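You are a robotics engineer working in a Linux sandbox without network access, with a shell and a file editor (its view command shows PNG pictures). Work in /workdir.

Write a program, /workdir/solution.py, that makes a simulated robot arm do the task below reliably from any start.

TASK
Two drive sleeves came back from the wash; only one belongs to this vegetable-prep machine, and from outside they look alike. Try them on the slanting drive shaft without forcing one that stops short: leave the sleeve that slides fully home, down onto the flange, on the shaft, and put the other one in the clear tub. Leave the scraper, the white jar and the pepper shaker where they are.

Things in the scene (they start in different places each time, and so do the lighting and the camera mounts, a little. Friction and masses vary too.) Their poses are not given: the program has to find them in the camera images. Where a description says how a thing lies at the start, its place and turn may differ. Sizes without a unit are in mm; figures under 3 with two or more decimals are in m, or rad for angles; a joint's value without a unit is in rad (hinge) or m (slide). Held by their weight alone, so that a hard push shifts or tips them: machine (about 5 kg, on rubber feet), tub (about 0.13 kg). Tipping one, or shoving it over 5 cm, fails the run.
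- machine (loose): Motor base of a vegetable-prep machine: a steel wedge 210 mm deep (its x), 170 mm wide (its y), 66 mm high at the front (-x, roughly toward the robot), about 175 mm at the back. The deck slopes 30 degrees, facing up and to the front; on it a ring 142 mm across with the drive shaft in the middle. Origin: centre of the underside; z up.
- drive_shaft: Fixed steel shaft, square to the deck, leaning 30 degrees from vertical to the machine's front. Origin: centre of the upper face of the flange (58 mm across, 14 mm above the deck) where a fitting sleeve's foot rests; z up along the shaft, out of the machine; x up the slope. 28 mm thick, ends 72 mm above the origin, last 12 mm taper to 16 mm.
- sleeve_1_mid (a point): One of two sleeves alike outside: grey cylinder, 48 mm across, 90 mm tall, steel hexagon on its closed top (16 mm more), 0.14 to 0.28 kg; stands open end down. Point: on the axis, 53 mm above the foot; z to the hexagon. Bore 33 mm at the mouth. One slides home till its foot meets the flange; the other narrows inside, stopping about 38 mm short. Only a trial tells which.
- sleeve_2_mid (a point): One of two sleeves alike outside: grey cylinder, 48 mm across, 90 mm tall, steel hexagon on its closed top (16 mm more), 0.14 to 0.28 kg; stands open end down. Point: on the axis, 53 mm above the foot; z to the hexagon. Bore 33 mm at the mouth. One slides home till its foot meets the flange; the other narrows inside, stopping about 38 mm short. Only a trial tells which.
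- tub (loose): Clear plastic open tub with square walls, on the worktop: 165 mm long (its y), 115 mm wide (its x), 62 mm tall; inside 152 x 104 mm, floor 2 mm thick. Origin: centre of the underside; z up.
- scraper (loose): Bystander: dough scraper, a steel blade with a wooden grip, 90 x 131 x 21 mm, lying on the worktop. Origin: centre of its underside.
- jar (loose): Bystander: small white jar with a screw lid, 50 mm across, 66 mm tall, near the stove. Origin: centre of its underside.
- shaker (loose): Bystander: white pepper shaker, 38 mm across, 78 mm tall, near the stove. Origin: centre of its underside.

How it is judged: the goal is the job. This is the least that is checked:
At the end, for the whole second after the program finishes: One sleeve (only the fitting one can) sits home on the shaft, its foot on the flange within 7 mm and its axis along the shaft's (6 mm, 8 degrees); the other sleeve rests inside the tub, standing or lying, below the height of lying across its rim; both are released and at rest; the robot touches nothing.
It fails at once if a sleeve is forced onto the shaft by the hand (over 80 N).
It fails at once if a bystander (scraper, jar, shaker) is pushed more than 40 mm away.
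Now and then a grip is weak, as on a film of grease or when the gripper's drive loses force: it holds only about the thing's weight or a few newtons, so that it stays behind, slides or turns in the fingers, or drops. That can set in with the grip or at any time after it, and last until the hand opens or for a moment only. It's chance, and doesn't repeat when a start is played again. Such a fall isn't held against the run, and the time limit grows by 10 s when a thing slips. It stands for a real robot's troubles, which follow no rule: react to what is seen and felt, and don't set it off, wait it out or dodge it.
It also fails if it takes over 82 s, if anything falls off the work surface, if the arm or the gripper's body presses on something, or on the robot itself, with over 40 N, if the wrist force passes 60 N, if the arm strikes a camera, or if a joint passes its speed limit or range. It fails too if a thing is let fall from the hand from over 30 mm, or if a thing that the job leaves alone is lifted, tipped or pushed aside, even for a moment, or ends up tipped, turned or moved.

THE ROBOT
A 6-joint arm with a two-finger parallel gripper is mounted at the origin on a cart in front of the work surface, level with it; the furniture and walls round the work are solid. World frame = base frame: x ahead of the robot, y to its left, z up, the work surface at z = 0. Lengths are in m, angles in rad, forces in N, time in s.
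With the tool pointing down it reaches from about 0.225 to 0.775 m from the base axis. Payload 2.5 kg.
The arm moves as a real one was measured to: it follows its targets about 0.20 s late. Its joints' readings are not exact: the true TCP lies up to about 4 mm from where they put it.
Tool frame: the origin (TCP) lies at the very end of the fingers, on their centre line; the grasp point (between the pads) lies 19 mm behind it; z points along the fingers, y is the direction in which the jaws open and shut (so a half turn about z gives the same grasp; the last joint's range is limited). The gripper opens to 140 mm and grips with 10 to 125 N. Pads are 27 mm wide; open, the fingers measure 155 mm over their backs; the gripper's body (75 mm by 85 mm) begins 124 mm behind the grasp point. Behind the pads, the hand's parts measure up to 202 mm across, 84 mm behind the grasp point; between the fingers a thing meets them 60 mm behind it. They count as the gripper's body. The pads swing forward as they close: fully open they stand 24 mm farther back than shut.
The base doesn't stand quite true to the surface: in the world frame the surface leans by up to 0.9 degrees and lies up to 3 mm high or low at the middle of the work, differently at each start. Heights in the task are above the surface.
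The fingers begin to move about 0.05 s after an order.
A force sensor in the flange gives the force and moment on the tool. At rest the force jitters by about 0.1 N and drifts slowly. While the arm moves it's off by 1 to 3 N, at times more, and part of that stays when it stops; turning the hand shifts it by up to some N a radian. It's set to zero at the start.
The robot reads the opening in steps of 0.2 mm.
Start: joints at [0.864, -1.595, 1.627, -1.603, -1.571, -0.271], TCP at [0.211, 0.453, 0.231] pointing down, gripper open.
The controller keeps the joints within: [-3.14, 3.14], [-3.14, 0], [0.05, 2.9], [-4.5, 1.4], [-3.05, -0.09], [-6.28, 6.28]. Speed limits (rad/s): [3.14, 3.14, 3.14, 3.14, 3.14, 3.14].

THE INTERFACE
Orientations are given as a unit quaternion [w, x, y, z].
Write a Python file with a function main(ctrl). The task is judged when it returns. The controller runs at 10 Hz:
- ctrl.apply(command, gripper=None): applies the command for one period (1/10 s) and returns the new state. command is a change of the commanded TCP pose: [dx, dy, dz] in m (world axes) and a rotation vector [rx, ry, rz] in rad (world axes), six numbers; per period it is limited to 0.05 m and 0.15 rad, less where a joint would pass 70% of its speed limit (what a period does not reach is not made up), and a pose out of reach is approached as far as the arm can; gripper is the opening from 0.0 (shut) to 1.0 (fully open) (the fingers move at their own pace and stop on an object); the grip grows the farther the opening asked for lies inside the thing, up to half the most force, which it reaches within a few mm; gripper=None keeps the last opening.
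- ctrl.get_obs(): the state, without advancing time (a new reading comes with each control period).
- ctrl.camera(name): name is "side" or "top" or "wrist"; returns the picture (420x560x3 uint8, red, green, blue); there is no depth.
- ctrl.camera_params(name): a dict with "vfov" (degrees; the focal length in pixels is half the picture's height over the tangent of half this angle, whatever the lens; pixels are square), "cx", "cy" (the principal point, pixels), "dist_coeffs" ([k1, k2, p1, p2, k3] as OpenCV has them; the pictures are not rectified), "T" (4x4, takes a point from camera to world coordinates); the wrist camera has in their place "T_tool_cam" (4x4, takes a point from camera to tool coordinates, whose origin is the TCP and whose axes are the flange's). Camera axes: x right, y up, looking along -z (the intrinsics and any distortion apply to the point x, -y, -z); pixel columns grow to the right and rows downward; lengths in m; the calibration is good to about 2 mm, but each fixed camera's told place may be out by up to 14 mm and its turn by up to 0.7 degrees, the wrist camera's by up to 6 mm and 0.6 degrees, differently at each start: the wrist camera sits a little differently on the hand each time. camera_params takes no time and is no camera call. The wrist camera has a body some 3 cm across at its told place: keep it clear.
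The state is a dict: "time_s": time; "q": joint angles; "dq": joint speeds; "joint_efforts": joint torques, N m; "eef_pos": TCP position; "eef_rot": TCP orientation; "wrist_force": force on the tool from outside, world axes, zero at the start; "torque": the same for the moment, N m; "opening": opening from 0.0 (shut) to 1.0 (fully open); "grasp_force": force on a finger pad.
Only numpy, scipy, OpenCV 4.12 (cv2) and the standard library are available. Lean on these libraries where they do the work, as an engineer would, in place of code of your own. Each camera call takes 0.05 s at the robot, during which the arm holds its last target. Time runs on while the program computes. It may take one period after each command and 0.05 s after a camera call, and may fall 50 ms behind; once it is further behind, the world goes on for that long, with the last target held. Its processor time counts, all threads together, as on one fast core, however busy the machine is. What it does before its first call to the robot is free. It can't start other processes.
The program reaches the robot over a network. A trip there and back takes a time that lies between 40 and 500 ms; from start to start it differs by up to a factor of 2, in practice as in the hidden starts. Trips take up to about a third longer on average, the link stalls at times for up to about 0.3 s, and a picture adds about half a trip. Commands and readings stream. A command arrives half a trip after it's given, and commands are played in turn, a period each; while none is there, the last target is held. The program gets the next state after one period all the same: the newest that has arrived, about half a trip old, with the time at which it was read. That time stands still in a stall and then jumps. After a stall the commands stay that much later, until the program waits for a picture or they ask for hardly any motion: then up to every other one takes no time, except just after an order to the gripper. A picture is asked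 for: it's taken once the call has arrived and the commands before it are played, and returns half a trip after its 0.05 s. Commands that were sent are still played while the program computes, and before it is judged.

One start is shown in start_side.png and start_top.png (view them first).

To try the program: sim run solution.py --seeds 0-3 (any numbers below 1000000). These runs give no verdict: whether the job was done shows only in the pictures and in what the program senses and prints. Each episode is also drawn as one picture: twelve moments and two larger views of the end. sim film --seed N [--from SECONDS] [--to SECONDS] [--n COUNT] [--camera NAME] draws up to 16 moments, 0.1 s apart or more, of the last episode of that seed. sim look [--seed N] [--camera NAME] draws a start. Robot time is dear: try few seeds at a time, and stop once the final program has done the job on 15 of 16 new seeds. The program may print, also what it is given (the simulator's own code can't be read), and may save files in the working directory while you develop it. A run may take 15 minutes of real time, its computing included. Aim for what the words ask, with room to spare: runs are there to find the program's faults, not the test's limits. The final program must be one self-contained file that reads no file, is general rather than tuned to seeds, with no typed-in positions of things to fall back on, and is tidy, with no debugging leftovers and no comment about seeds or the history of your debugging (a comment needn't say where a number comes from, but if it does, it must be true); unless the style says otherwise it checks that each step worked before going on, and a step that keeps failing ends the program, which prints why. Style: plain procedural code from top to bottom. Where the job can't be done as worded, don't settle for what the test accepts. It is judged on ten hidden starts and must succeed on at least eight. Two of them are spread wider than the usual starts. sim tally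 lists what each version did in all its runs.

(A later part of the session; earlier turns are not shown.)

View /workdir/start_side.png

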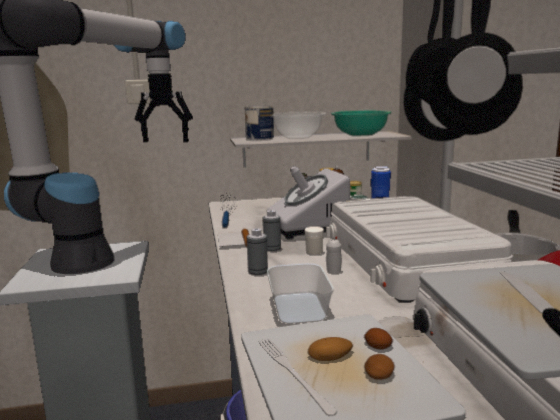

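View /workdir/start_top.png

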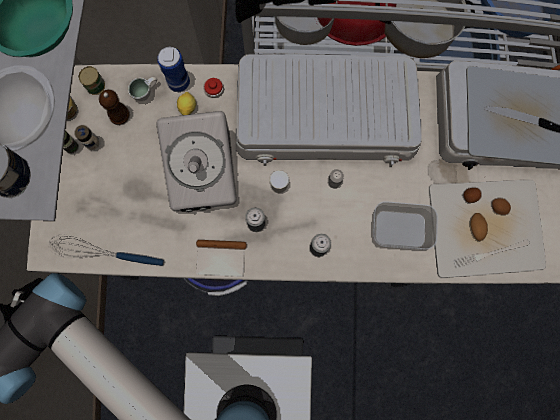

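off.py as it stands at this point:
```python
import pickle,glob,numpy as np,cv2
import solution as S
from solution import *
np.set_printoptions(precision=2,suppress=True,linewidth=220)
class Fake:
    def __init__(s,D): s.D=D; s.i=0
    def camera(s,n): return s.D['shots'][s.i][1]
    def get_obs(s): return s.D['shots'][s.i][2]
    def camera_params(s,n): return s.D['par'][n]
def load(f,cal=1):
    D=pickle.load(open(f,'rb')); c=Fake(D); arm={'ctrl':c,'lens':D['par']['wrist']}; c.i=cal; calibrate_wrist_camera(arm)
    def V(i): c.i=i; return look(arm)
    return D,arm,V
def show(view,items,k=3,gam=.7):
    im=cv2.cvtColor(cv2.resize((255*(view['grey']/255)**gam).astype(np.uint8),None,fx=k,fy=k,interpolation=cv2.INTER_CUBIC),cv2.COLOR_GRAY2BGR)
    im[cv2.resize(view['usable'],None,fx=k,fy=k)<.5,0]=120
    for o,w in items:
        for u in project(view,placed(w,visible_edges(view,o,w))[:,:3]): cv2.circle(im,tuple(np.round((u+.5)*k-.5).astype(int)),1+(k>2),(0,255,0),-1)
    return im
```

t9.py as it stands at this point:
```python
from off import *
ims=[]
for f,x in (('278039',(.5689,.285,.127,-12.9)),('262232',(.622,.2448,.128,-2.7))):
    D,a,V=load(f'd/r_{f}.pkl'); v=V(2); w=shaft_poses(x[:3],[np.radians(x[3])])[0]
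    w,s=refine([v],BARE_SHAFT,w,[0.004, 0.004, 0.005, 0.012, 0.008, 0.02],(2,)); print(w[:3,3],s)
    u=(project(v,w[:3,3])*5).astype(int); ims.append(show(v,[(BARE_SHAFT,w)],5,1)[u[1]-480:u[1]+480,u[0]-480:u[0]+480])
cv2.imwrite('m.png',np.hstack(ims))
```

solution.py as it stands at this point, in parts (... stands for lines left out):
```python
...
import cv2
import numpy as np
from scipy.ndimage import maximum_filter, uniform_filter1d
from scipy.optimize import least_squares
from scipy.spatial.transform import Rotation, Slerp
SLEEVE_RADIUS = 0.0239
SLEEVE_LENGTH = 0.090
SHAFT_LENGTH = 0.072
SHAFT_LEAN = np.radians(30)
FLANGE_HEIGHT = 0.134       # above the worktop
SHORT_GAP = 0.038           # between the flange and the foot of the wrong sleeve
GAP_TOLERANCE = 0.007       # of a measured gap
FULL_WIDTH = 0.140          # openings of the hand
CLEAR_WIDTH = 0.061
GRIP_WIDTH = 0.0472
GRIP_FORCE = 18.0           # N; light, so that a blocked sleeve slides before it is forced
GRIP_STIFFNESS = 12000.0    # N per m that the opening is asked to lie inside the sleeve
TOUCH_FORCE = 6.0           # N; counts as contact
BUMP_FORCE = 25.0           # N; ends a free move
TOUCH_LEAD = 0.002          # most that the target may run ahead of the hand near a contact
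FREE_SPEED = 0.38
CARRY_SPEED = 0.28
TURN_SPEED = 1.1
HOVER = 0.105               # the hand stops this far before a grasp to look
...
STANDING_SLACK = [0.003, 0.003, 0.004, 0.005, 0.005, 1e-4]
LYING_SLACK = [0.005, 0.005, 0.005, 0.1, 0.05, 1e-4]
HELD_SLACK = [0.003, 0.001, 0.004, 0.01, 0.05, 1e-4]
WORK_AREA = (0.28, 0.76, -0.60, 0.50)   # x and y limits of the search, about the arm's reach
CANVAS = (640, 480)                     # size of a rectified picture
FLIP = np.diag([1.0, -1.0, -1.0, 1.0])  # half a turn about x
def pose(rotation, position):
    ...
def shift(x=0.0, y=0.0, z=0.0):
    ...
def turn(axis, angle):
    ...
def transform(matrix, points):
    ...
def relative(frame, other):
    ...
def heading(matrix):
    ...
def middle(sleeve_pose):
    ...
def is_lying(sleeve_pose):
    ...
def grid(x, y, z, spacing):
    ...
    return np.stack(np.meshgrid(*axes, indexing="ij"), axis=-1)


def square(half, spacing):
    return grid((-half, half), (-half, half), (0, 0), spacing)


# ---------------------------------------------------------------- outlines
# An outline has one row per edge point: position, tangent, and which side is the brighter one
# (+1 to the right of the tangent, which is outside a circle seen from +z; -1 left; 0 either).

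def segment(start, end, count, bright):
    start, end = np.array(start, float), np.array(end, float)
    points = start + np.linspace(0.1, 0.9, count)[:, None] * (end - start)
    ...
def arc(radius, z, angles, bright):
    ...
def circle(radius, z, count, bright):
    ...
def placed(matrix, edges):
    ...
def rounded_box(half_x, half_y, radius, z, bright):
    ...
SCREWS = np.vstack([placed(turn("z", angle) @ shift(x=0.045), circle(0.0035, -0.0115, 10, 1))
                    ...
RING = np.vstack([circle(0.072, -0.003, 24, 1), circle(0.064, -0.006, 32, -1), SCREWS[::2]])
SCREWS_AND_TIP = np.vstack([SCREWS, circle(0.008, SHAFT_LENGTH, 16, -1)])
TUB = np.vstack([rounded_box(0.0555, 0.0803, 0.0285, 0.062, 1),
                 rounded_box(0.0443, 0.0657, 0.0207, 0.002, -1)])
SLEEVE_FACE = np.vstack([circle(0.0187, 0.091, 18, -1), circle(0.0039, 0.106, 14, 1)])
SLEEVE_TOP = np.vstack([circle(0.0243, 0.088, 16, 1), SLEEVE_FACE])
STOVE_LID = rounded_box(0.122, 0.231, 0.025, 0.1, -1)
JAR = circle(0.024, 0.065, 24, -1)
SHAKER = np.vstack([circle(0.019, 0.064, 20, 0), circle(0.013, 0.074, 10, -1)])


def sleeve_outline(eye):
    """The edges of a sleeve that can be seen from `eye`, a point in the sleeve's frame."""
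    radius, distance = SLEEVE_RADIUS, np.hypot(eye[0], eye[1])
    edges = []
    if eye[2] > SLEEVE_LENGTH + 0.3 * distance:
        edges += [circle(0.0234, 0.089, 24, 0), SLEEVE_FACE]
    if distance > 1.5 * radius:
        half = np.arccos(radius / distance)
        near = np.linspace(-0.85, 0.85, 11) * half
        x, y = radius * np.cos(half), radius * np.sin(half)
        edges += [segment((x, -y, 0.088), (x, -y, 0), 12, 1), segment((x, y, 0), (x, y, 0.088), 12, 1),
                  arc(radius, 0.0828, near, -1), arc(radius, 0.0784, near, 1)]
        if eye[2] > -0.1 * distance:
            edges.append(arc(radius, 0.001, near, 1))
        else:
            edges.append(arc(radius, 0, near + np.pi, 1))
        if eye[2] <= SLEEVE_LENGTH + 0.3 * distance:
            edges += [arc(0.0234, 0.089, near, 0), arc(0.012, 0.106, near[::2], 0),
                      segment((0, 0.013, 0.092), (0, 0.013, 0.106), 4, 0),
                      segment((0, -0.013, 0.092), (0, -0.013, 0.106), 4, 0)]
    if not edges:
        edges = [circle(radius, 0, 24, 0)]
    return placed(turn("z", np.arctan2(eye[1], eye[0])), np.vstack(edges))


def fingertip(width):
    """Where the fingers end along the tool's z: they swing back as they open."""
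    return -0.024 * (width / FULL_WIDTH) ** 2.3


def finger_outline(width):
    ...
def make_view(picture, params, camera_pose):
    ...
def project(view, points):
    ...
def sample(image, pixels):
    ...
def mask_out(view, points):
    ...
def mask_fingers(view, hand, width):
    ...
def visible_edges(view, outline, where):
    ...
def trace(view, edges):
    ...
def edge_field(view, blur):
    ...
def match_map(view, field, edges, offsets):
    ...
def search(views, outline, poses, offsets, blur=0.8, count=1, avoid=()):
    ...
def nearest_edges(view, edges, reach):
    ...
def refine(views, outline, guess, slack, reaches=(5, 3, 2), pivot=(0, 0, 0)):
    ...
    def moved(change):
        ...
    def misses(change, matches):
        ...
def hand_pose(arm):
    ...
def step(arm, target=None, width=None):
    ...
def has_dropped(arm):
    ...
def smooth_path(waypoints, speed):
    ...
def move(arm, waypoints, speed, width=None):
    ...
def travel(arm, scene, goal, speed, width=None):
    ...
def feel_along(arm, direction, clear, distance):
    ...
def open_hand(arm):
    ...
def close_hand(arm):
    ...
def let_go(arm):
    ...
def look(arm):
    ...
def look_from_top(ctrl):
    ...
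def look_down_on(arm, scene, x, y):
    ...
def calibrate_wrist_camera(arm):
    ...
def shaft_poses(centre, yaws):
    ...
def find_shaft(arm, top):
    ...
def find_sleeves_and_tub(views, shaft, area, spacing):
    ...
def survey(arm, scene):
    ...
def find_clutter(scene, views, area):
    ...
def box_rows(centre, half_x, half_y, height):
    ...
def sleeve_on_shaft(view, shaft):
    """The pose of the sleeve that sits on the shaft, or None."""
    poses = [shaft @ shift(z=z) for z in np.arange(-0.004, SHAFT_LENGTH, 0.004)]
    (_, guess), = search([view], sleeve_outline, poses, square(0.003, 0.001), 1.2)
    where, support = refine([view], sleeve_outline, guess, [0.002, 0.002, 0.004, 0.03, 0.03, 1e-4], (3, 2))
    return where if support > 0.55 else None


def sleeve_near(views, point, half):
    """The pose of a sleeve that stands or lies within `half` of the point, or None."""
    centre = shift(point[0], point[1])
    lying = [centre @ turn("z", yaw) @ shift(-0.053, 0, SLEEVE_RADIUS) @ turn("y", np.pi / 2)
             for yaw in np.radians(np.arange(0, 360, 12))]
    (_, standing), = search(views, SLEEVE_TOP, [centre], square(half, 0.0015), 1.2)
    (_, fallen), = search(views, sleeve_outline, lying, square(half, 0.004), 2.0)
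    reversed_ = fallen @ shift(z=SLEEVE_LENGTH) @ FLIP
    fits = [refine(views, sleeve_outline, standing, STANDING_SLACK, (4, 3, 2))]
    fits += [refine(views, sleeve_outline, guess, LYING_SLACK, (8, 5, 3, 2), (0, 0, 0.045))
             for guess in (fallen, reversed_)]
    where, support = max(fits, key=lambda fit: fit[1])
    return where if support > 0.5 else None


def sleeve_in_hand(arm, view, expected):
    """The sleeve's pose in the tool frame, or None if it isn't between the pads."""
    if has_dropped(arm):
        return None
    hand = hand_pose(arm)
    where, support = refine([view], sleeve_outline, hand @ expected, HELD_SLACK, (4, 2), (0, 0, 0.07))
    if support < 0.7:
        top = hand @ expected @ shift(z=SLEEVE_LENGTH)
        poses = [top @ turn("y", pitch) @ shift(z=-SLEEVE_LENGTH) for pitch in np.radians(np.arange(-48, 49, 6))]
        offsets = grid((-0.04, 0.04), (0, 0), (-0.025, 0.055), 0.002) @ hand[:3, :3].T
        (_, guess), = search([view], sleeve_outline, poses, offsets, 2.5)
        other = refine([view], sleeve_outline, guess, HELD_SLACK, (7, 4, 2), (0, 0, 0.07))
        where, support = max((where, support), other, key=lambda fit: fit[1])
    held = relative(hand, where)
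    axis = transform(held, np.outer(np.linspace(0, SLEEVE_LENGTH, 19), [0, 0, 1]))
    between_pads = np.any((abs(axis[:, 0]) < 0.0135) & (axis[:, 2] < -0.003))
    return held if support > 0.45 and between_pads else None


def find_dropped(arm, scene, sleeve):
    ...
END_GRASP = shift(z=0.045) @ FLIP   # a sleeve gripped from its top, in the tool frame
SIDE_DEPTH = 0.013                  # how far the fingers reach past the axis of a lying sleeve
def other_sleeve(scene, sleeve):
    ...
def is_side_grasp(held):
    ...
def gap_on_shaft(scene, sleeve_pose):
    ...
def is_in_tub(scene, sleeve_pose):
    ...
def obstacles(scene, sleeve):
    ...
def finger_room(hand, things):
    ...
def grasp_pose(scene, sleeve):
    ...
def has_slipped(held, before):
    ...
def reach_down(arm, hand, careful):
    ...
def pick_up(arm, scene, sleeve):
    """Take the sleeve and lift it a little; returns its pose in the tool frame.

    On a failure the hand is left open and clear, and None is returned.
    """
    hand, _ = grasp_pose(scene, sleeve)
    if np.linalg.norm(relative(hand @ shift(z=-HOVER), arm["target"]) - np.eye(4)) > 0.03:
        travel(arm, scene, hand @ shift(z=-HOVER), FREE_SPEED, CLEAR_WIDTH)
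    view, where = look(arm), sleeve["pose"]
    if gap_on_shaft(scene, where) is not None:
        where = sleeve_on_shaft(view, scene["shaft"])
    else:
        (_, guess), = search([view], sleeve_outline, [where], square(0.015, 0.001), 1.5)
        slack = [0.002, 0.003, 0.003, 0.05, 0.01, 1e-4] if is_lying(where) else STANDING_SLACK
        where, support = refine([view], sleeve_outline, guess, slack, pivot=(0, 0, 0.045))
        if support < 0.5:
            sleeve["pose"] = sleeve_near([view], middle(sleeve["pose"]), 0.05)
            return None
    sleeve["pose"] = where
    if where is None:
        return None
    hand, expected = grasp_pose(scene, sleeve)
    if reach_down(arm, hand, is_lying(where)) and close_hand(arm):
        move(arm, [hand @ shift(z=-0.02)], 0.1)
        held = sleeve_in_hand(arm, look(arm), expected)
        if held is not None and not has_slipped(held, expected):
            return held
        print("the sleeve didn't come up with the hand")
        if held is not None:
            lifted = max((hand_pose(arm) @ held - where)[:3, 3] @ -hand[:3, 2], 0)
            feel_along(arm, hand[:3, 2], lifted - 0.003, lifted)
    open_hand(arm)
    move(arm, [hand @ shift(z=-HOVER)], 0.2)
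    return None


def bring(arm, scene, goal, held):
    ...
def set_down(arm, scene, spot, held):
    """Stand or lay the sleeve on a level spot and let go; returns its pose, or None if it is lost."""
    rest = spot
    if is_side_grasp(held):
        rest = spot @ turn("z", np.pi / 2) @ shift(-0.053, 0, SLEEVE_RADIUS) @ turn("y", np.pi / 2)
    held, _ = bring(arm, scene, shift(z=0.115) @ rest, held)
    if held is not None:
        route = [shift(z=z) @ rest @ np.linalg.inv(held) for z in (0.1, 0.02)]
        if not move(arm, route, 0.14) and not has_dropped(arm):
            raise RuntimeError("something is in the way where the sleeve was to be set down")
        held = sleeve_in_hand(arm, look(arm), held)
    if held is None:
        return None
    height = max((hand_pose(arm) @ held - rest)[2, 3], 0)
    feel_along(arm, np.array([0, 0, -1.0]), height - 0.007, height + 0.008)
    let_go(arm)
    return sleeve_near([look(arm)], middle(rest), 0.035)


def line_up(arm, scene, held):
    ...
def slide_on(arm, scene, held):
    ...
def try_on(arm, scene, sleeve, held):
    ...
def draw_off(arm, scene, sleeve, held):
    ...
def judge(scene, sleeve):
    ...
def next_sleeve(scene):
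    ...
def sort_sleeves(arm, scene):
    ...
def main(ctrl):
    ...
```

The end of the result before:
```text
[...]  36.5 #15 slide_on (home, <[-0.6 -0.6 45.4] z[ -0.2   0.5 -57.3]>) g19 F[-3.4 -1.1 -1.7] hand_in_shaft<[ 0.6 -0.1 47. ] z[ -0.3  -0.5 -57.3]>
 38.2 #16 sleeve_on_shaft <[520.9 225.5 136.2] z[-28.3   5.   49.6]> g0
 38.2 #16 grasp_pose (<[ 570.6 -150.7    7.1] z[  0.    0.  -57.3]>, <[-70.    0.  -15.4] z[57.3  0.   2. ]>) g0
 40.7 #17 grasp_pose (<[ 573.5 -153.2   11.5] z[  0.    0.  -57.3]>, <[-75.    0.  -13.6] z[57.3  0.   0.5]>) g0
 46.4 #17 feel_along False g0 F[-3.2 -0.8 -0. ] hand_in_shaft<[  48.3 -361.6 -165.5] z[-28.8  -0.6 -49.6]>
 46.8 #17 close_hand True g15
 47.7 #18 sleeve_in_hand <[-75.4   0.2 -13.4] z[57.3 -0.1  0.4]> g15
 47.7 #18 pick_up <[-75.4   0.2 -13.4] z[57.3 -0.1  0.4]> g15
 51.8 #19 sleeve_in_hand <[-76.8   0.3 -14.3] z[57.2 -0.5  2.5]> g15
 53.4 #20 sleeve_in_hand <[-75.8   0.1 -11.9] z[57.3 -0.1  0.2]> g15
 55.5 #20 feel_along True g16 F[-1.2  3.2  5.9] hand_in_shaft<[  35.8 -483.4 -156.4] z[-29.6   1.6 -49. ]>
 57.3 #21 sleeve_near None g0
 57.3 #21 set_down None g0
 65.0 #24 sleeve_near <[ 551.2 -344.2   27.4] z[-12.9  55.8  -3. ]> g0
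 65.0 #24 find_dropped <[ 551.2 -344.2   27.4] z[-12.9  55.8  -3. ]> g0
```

```bash
cd /workdir; python3 -c "
import cv2,numpy as np,pickle
D=pickle.load(open('d/r_279262.pkl','rb'))
im=[s[1][:,:,::-1] for s in D['shots']]
D=pickle.load(open('d/r_251597.pkl','rb'))
jm=[s[1][:,:,::-1] for s in D['shots']]
cv2.imwrite('m.png',np.vstack([np.hstack([im[8],im[9],im[10]]),np.hstack([jm[9],jm[17],jm[18]]),np.hstack([jm[20],jm[21],jm[-1]])]))
"; grep -E "#10 " d/r_279262.txt;  grep -E "#(10|17|18|19|20|21) " d/r_251597.txt
```

View /workdir/m.png

```text
 20.6 #10 search ((0.034, <[525.6  26.    0. ] z[ 0.   0.  57.3]>)) g0
 20.7 #10 search ((0.136, <[445.2 -37.7  23.9] z[-6. 57.  0.]>)) g0
 20.7 #10 refine (<[525.2  25.5   0.4] z[-0.  -0.  57.3]>, 0.018) g0
 20.7 #10 refine (<[434.8 -33.7   6.1] z[-4.2 56.5 -8.5]>, 0.058) g0
 20.7 #10 refine (<[428.   52.8 -10.3] z[  9.3 -56.5   0.5]>, 0.045) g0
 20.7 #10 sleeve_near None g0
 21.5 #10 search ((0.055, <[ 479. -175.    0.] z[ 0.   0.  57.3]>)) g0
 21.6 #10 search ((0.416, <[ 515.1 -107.8   23.9] z[ 46.4 -33.7   0. ]>)) g0
 21.6 #10 refine (<[ 479.2 -172.9   10.6] z[ 0.3 -0.2 57.3]>, 0.208) g0
 21.6 #10 refine (<[ 518.3 -104.2   22.5] z[ 42.8 -38.   -2. ]>, 0.793) g0
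 21.6 #10 refine (<[ 586.5 -163.9   15. ] z[-43.1  37.3   6.2]>, 0.683) g0
 21.6 #10 sleeve_near <[ 518.3 -104.2   22.5] z[ 42.8 -38.   -2. ]> g0
 21.6 #10 find_dropped <[ 518.3 -104.2   22.5] z[ 42.8 -38.   -2. ]> g0
 21.6 #10 grasp_pose (<[ 415.8 -250.8   41.1] z[  0.    0.  -57.3]>, <[ 0.  0. 45.] z[  0.    0.  -57.3]>) g0
 40.7 #17 search ((0.612, <[ 515.3 -102.2   22.5] z[ 42.8 -38.   -2. ]>)) g0
 40.7 #17 refine (<[ 517.  -103.9   25.1] z[ 43.2 -37.7  -0.5]>, 0.841) g0
 40.7 #17 grasp_pose (<[ 573.5 -153.2   11.5] z[  0.    0.  -57.3]>, <[-75.    0.  -13.6] z[57.3  0.   0.5]>) g0
 46.4 #17 feel_along False g0 F[-3.2 -0.8 -0. ] hand_in_shaft<[  48.3 -361.6 -165.5] z[-28.8  -0.6 -49.6]>
 46.8 #17 close_hand True g15
 47.6 #18 refine (<[ 516.5 -103.7   44.5] z[ 43.2 -37.6  -0.4]>, 0.656) g15
 47.7 #18 search ((0.363, <[ 512.9 -100.3   47.1] z[ 42.9 -37.4  -6.5]>)) g15
 47.7 #18 refine (<[ 516.6 -103.7   44.6] z[ 43.2 -37.6  -0.4]>, 0.656) g15
 47.7 #18 sleeve_in_hand <[-75.4   0.2 -13.4] z[57.3 -0.1  0.4]> g15
 47.7 #18 pick_up <[-75.4   0.2 -13.4] z[57.3 -0.1  0.4]> g15
 51.7 #19 refine (<[ 551.6 -344.9  134.8] z[-13.4  55.7   0.5]>, 0.681) g15
 51.8 #19 search ((0.380, <[ 553.  -349.9  137.2] z[-13.4  55.4  -6. ]>)) g15
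 51.8 #19 refine (<[ 552.1 -346.   137.8] z[-13.8  55.6  -2. ]>, 0.721) g15
 51.8 #19 sleeve_in_hand <[-76.8   0.3 -14.3] z[57.2 -0.5  2.5]> g15
 53.3 #20 refine (<[ 551.2 -343.5   39.5] z[-13.1  55.7   2.3]>, 0.692) g15
 53.4 #20 search ((0.437, <[ 552.1 -346.4   38.9] z[-13.5  55.7   0. ]>)) g15
 53.4 #20 refine (<[ 551.1 -343.5   39.2] z[-13.1  55.7   2.5]>, 0.692) g15
 53.4 #20 sleeve_in_hand <[-75.8   0.1 -11.9] z[57.3 -0.1  0.2]> g15
 55.5 #20 feel_along True g16 F[-1.2  3.2  5.9] hand_in_shaft<[  35.8 -483.4 -156.4] z[-29.6   1.6 -49. ]>
 57.2 #21 search ((0.093, <[ 504.3 -296.7    0. ] z[ 0.   0.  57.3]>)) g0
 57.2 #21 search ((0.319, <[ 519.9 -229.8   23.9] z[ 17.7 -54.5   0. ]>)) g0
 57.3 #21 refine (<[ 502.4 -300.5  -11.3] z[-0.2 -0.4 57.3]>, 0.227) g0
 57.3 #21 refine (<[ 524.  -229.9   17.5] z[ 13.4 -54.6  11. ]>, 0.463) g0
 57.3 #21 refine (<[ 545.6 -319.8   30. ] z[-13.2  55.4  -6.4]>, 0.415) g0
 57.3 #21 sleeve_near None g0
 57.3 #21 set_down None g0
```

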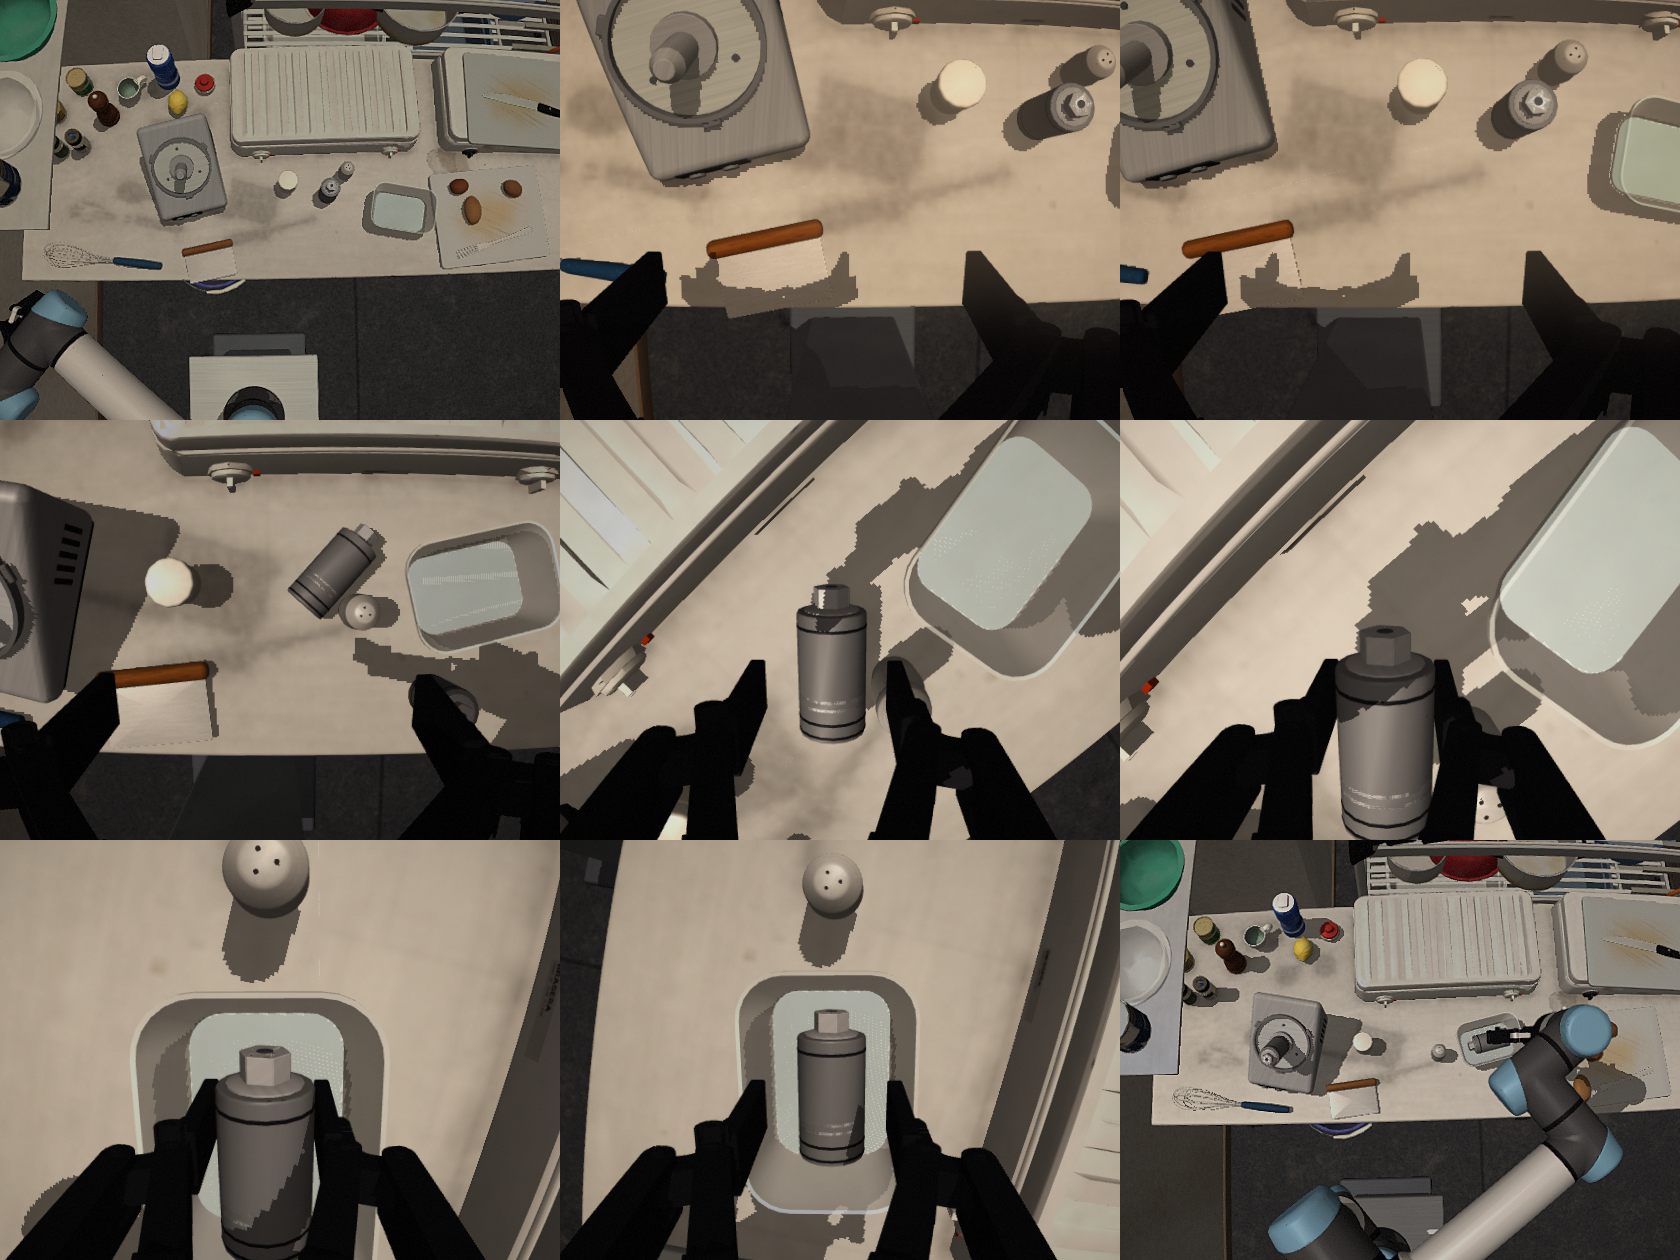

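```bash
cd /workdir; sim film --seed 1 --from 14.7 --to 17.7 --n 16 --camera top; cat > t13.py <<'E'
from off import *
D,arm,V=load('d/r_251597.pkl')
def ly(p,z): 
    z=np.array(z)/np.linalg.norm(z); return shift(*np.array(p)/1000)@turn('z',np.arctan2(z[1],z[0]))@turn('y',np.pi/2-np.arcsin(z[2]))
ims=[]
for i,w in ((17,ly((517,-103.9,25.1),(43.2,-37.7,-.5))),(18,ly((516.5,-103.7,44.5),(43.2,-37.6,-.4))),(21,ly((551,-344,26),(-13,55.7,0)))):
    v=V(i); w,s=refine([v],sleeve_outline,w,LYING_SLACK,(4,2),(0,0,.045)); print(s,w[:3,3])
    k=4 if i==18 else 6
    u=(project(v,middle(w))*k).astype(int); ims.append(np.pad(show(v,[(sleeve_outline,w)],k,1),((0,500),(0,0),(0,0)))[u[1]-550:u[1]+550,u[0]-300:u[0]+300])
cv2.imwrite('m.png',np.hstack(ims))
E
python3 t13.py
```

View /workdir/m.png

```text
picture: /workdir/pics/part_1_1.png
0.8170731707317073 [ 0.52 -0.1   0.03]
0.651685393258427 [ 0.52 -0.1   0.04]
0.7682926829268293 [ 0.55 -0.34  0.03]
```

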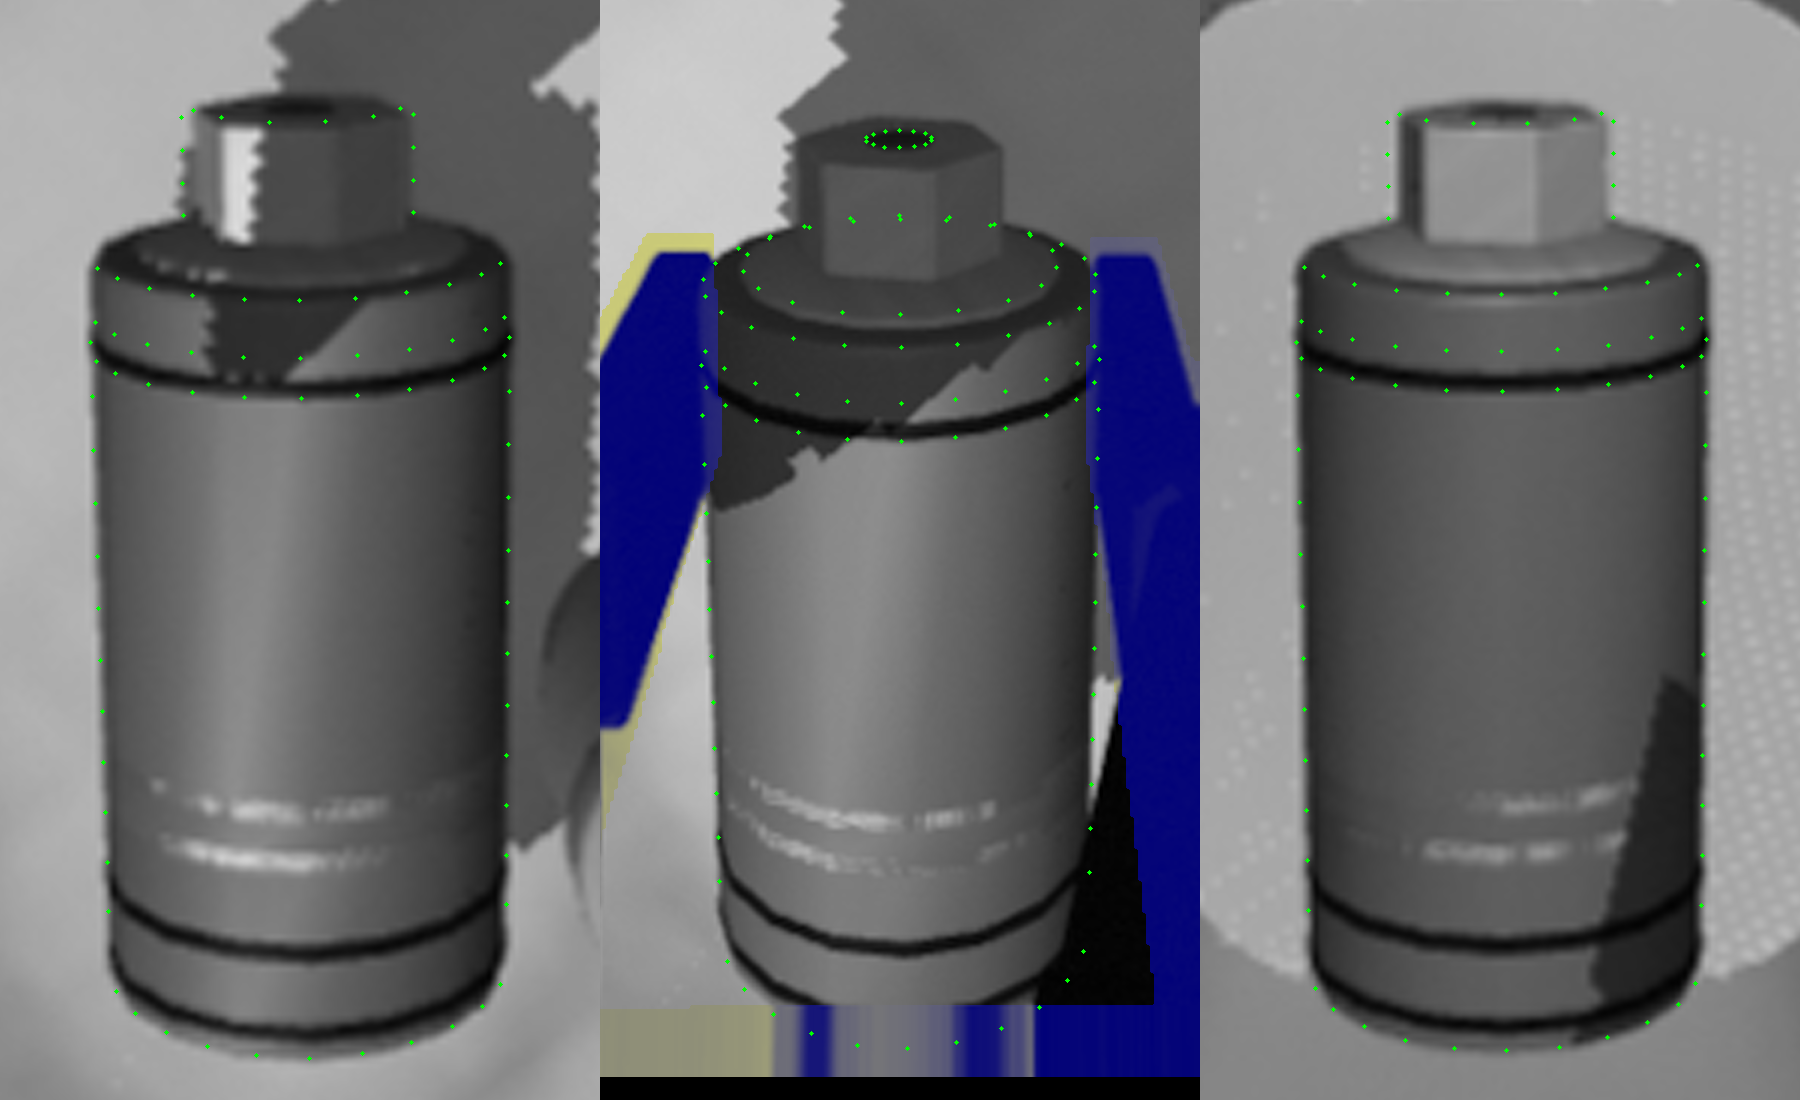

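View /workdir/pics/part_1_1.png

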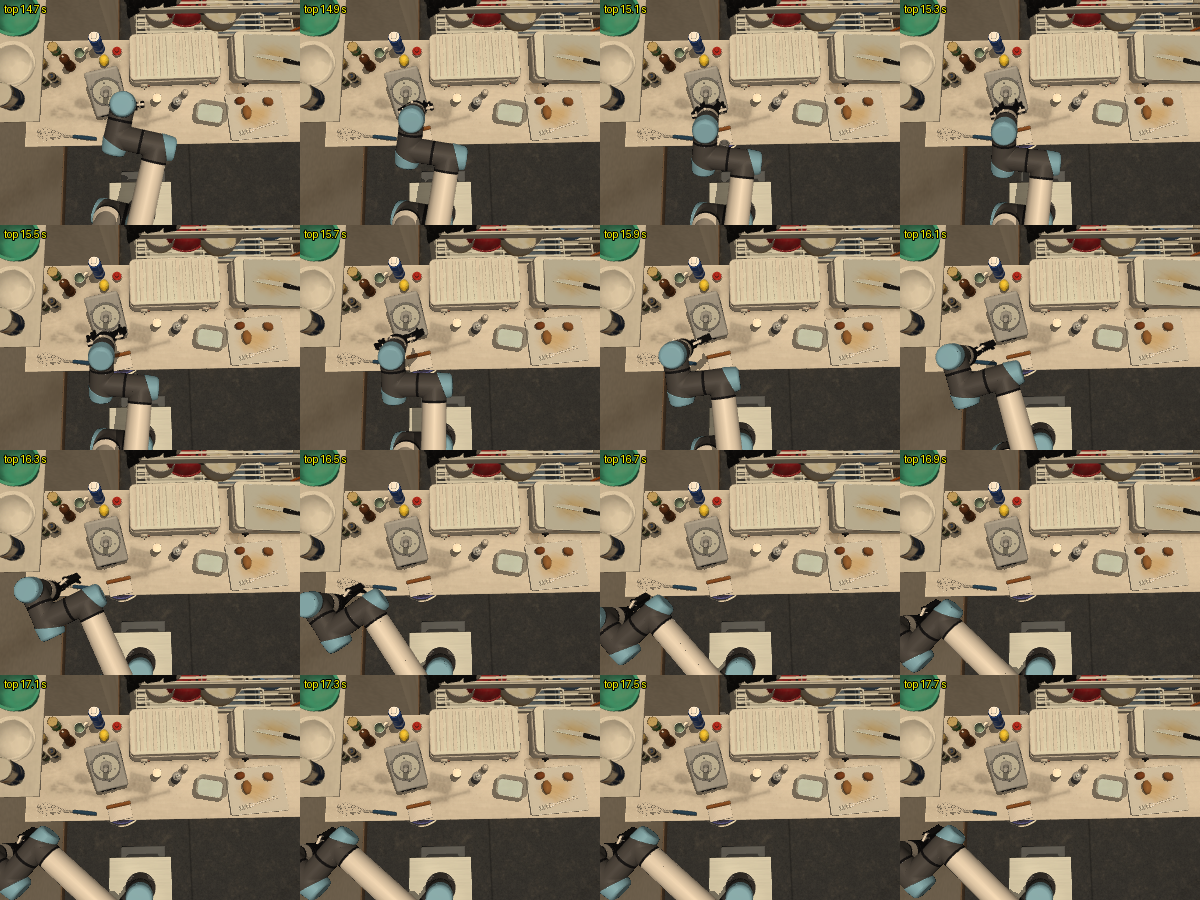

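```bash
cd /workdir; python3 - <<'E'
s=open('solution.py').read()
def rep(a,b):
    global s
    assert s.count(a)==1,(s.count(a),a); s=s.replace(a,b)
def cut(a,b,new):
    global s
    i=s.index(a); j=s.index(b,i); s=s[:i]+new+s[j:]
cut('def sleeve_outline','def fingertip','''def sleeve_outline(eye):
    """The edges of a sleeve that can be seen from `eye`, a point in the sleeve's frame."""
    distance = max(np.hypot(eye[0], eye[1]), 1.01 * SLEEVE_RADIUS)
    half = np.arccos(SLEEVE_RADIUS / distance)
    near = np.linspace(-0.85, 0.85, 11) * half
    end_on = eye[2] > SLEEVE_LENGTH + distance
    if end_on:
        edges = [circle(0.0234, 0.089, 24, 0), SLEEVE_FACE]
    else:
        edges = [arc(0.0234, 0.0895, near, 0), segment((0, -0.012, 0.106), (0, 0.012, 0.106), 6, 0)]
        edges += [segment((0, y, 0.093), (0, y, 0.106), 6, 0) for y in (-0.0122, 0.0122)]
    if distance > 1.5 * SLEEVE_RADIUS:
        x, y = SLEEVE_RADIUS * np.cos(half), SLEEVE_RADIUS * np.sin(half)
        edges += [segment((x, -y, 0.088), (x, -y, 0), 12, 1), segment((x, y, 0), (x, y, 0.088), 12, 1),
                  arc(SLEEVE_RADIUS, 0.001, near if eye[2] > 0 else near + np.pi, 1)]
        for z in (0.0792,) if end_on else (0.0792, 0.0135):      # dark grooves, at least 2 pixels wide
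            spread = max(0.0009, 0.002 * (distance ** 2 + (eye[2] - z) ** 2) / (distance - 0.02))
            edges += [arc(0.0235, z + spread, near, -1), arc(0.0235, z - spread, near, 1)]
    return placed(turn("z", np.arctan2(eye[1], eye[0])), np.vstack(edges))


''')
cut('def sleeve_near','def sleeve_in_hand','''def fit_lying(views, guess):
    """Fit a lying sleeve, tried both ways round; returns its pose and the share of its edges met."""
    centre = guess @ shift(z=0.045)
    fits = []
    for way in (np.eye(4), turn("x", np.pi)):
        poses = [centre @ way @ turn("x", angle) @ shift(z=-0.045) for angle in np.radians(np.arange(-9, 10, 3))]
        (_, start), = search(views, sleeve_outline, poses, square(0.018, 0.0015), 1.2)
        fits.append(refine(views, sleeve_outline, start, LYING_SLACK, (4, 3, 2), (0, 0, 0.045)))
    return max(fits, key=lambda fit: fit[1])


def sleeve_near(views, point, half):
    """The pose of a sleeve that stands or lies within `half` of the point, or None."""
    centre = shift(point[0], point[1])
    (_, guess), = search(views, SLEEVE_TOP, [centre], square(half, 0.0015), 1.2)
    where, support = refine(views, sleeve_outline, guess, STANDING_SLACK, (4, 3, 2))
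    if support < 0.7:
        poses = [centre @ turn("z", yaw) @ LYING for yaw in np.radians(np.arange(0, 360, 12))]
        (_, guess), = search(views, sleeve_outline, poses, square(half, 0.004), 2.5)
        where, support = max((where, support), fit_lying(views, guess), key=lambda fit: fit[1])
    return where if support > 0.55 else None


def sleeve_at(view, expected):
    """The pose of a sleeve that should be about where it was, or None."""
    (_, guess), = search([view], sleeve_outline, [expected], square(0.015, 0.001), 1.2)
    slack = [0.002, 0.003, 0.003, 0.05, 0.01, 1e-4] if is_lying(expected) else STANDING_SLACK
    where, support = refine([view], sleeve_outline, guess, slack, (4, 3, 2), (0, 0, 0.045))
    return where if support > 0.65 else sleeve_near([view], middle(expected), 0.05)


''')
rep('''# ---------------------------------------------------------------- outlines''','''# A sleeve's pose when it lies along x with its middle over the origin.
LYING = shift(-0.053, 0, SLEEVE_RADIUS) @ turn("y", np.pi / 2)


# ---------------------------------------------------------------- outlines''')
cut('''    view, where = look(arm), sleeve["pose"]''','''    hand, expected = grasp_pose''','''    view, before = look(arm), sleeve["pose"]
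    if gap_on_shaft(scene, before) is not None:
        where = sleeve["pose"] = sleeve_on_shaft(view, scene["shaft"])
    else:
        where = sleeve["pose"] = sleeve_at(view, before)
    if where is None or np.linalg.norm(middle(where) - middle(before)) > 0.02 or where[:3, 2] @ before[:3, 2] < 0.95:
        return None
''')
rep('''    rest = spot
    if is_side_grasp(held):
        rest = spot @ turn("z", np.pi / 2) @ shift(-0.053, 0, SLEEVE_RADIUS) @ turn("y", np.pi / 2)
''','''    rest = spot @ turn("z", np.pi / 2) @ LYING if is_side_grasp(held) else spot
''')
rep('return sleeve_near([look(arm)], middle(rest), 0.035)','return sleeve_at(look(arm), rest)')
open('solution.py','w').write(s)
E
cat > t14.py <<'E'
from off import *
import time
_r=S.refine
def rr(*a,**k):
    r=_r(*a,**k); print('     ',r[0][:3,3]*1000,r[0][:3,2]*57.3,round(r[1],2)); return r
S.refine=rr
for f,idx,p in (('251597',(9,10),(.56,-.14)),('251597',(17,),(.56,-.14)),('251597',(21,),(.54,-.29)),('251597',(23,24),(.54,-.29)),('278039',(9,10),(.68,.09)),('278039',(17,),(.68,.09)),('279262',(9,10),(.5,-.05)),('279262',(9,10),(.58,-.1))):
    D,arm,V=load(f'd/r_{f}.pkl'); print(f,idx); t=time.process_time(); sleeve_near([V(i) for i in idx],p,.05); print(time.process_time()-t)
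D,arm,V=load('d/r_251597.pkl')
for i in (18,19,20):
    v=V(i); sleeve_in_hand(arm,v,shift(z=-SIDE_DEPTH)@turn('y',-np.pi/2)@FLIP@shift(z=-.075))
for i in (12,13,15):
    v=V(i); print(sleeve_in_hand(arm,v,END_GRASP)[:3,3]*1000)
sleeve_on_shaft(V(16),shaft_poses((.5234,.2241,.1352),[-.18])[0])
E
python3 t14.py
```

```text
      [-3.84  0.35 -0.07] [ 0.03  0.24 57.3 ] 1.0
251597 (9, 10)
      [ 580.27 -187.53    7.61] [-0.19  0.95 57.29] 0.2
      [ 587.75 -165.7    24.78] [-43.07  37.79  -0.46] 0.78
      [ 518.24 -104.56   23.21] [ 43.04 -37.82   0.39] 0.91
0.23620041800000002
      [-3.84  0.35 -0.07] [ 0.03  0.24 57.3 ] 1.0
251597 (17,)
      [ 551.07 -189.3   -10.69] [ 1.42  0.13 57.28] 0.22
      [ 517.85 -104.46   25.87] [ 42.95 -37.92   0.43] 0.91
      [ 587.68 -166.04   27.6 ] [-42.96  37.9   -1.03] 0.81
0.12986237099999998
      [-3.84  0.35 -0.07] [ 0.03  0.24 57.3 ] 1.0
251597 (21,)
      [ 502.68 -300.59   -3.12] [-0.02  0.03 57.3 ] 0.26
      [ 550.93 -342.73   26.45] [-13.06  55.79   0.49] 0.92
      [ 529.76 -251.69   28.93] [ 12.85 -55.79  -2.46] 0.81
0.12411209000000012
      [-3.84  0.35 -0.07] [ 0.03  0.24 57.3 ] 1.0
251597 (23, 24)
      [ 536.3  -243.59  -13.62] [-0.3   0.24 57.3 ] 0.21
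      [ 551.1  -343.47   24.95] [-12.99  55.81  -0.07] 0.95
      [ 530.26 -253.73   24.04] [ 12.88 -55.82   1.23] 0.75
0.21953997700000016
      [ 1.44 -0.86  3.51] [-0.09 -0.22 57.3 ] 1.0
278039 (9, 10)
      [678.78  77.57   3.9 ] [ 0.17 -0.07 57.3 ] 0.23
      [627.22  75.17  25.94] [55.7  13.36  1.67] 0.9
      [716.87  96.64  28.9 ] [-55.7  -13.37  -1.25] 0.76
0.23066554299999997
      [ 1.44 -0.86  3.51] [-0.09 -0.22 57.3 ] 1.0
278039 (17,)
      [689.7  122.76   9.77] [-0.26 -0.73 57.29] 0.17
      [625.94  74.99  28.5 ] [55.73 13.3  -0.89] 0.94
      [716.76  96.76  29.41] [-55.7  -13.43  -0.18] 0.71
0.1250725970000004
      [-2.01 -4.99 -1.97] [-0.   -0.07 57.3 ] 0.99
279262 (9, 10)
      [543.  -14.5   0. ] [ 0.   0.  57.3] 0.0
      [481.16 -15.43  -3.82] [ 48.63 -29.97   4.51] 0.08
      [570.44 -65.66 -22.53] [-52.04  23.98   0.4 ] 0.06
0.21140234000000024
      [-2.01 -4.99 -1.97] [-0.   -0.07 57.3 ] 0.99
279262 (9, 10)
      [573.35 -81.93  -9.22] [ 1.18 -5.42 57.03] 0.35
      [ 542.86 -191.65   33.42] [ 5.29 57.03 -1.65] 0.16
      [ 562.94 -101.96   20.98] [-10.59 -56.3   -1.18] 0.19
0.22627972100000004
      [-3.84  0.35 -0.07] [ 0.03  0.24 57.3 ] 1.0
Traceback (most recent call last):
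  File "/workdir/t14.py", line 11, in <module>
    v=V(i); sleeve_in_hand(arm,v,shift(z=-SIDE_DEPTH)@turn('y',-np.pi/2)@FLIP@shift(z=-.075))
            ~~~~~~~~~~~~~~^^^^^^^^^^^^^^^^^^^^^^^^^^^^^^^^^^^^^^^^^^^^^^^^^^^^^^^^^^^^^^^^^^^
  File "/workdir/solution.py", line 636, in sleeve_in_hand
    if has_dropped(arm):
       ~~~~~~~~~~~^^^^^
  File "/workdir/solution.py", line 355, in has_dropped
    return arm["gripping"] and arm["ctrl"].get_obs()["grasp_force"] < 0.05
           ~~~^^^^^^^^^^^^
KeyError: 'gripping'
```

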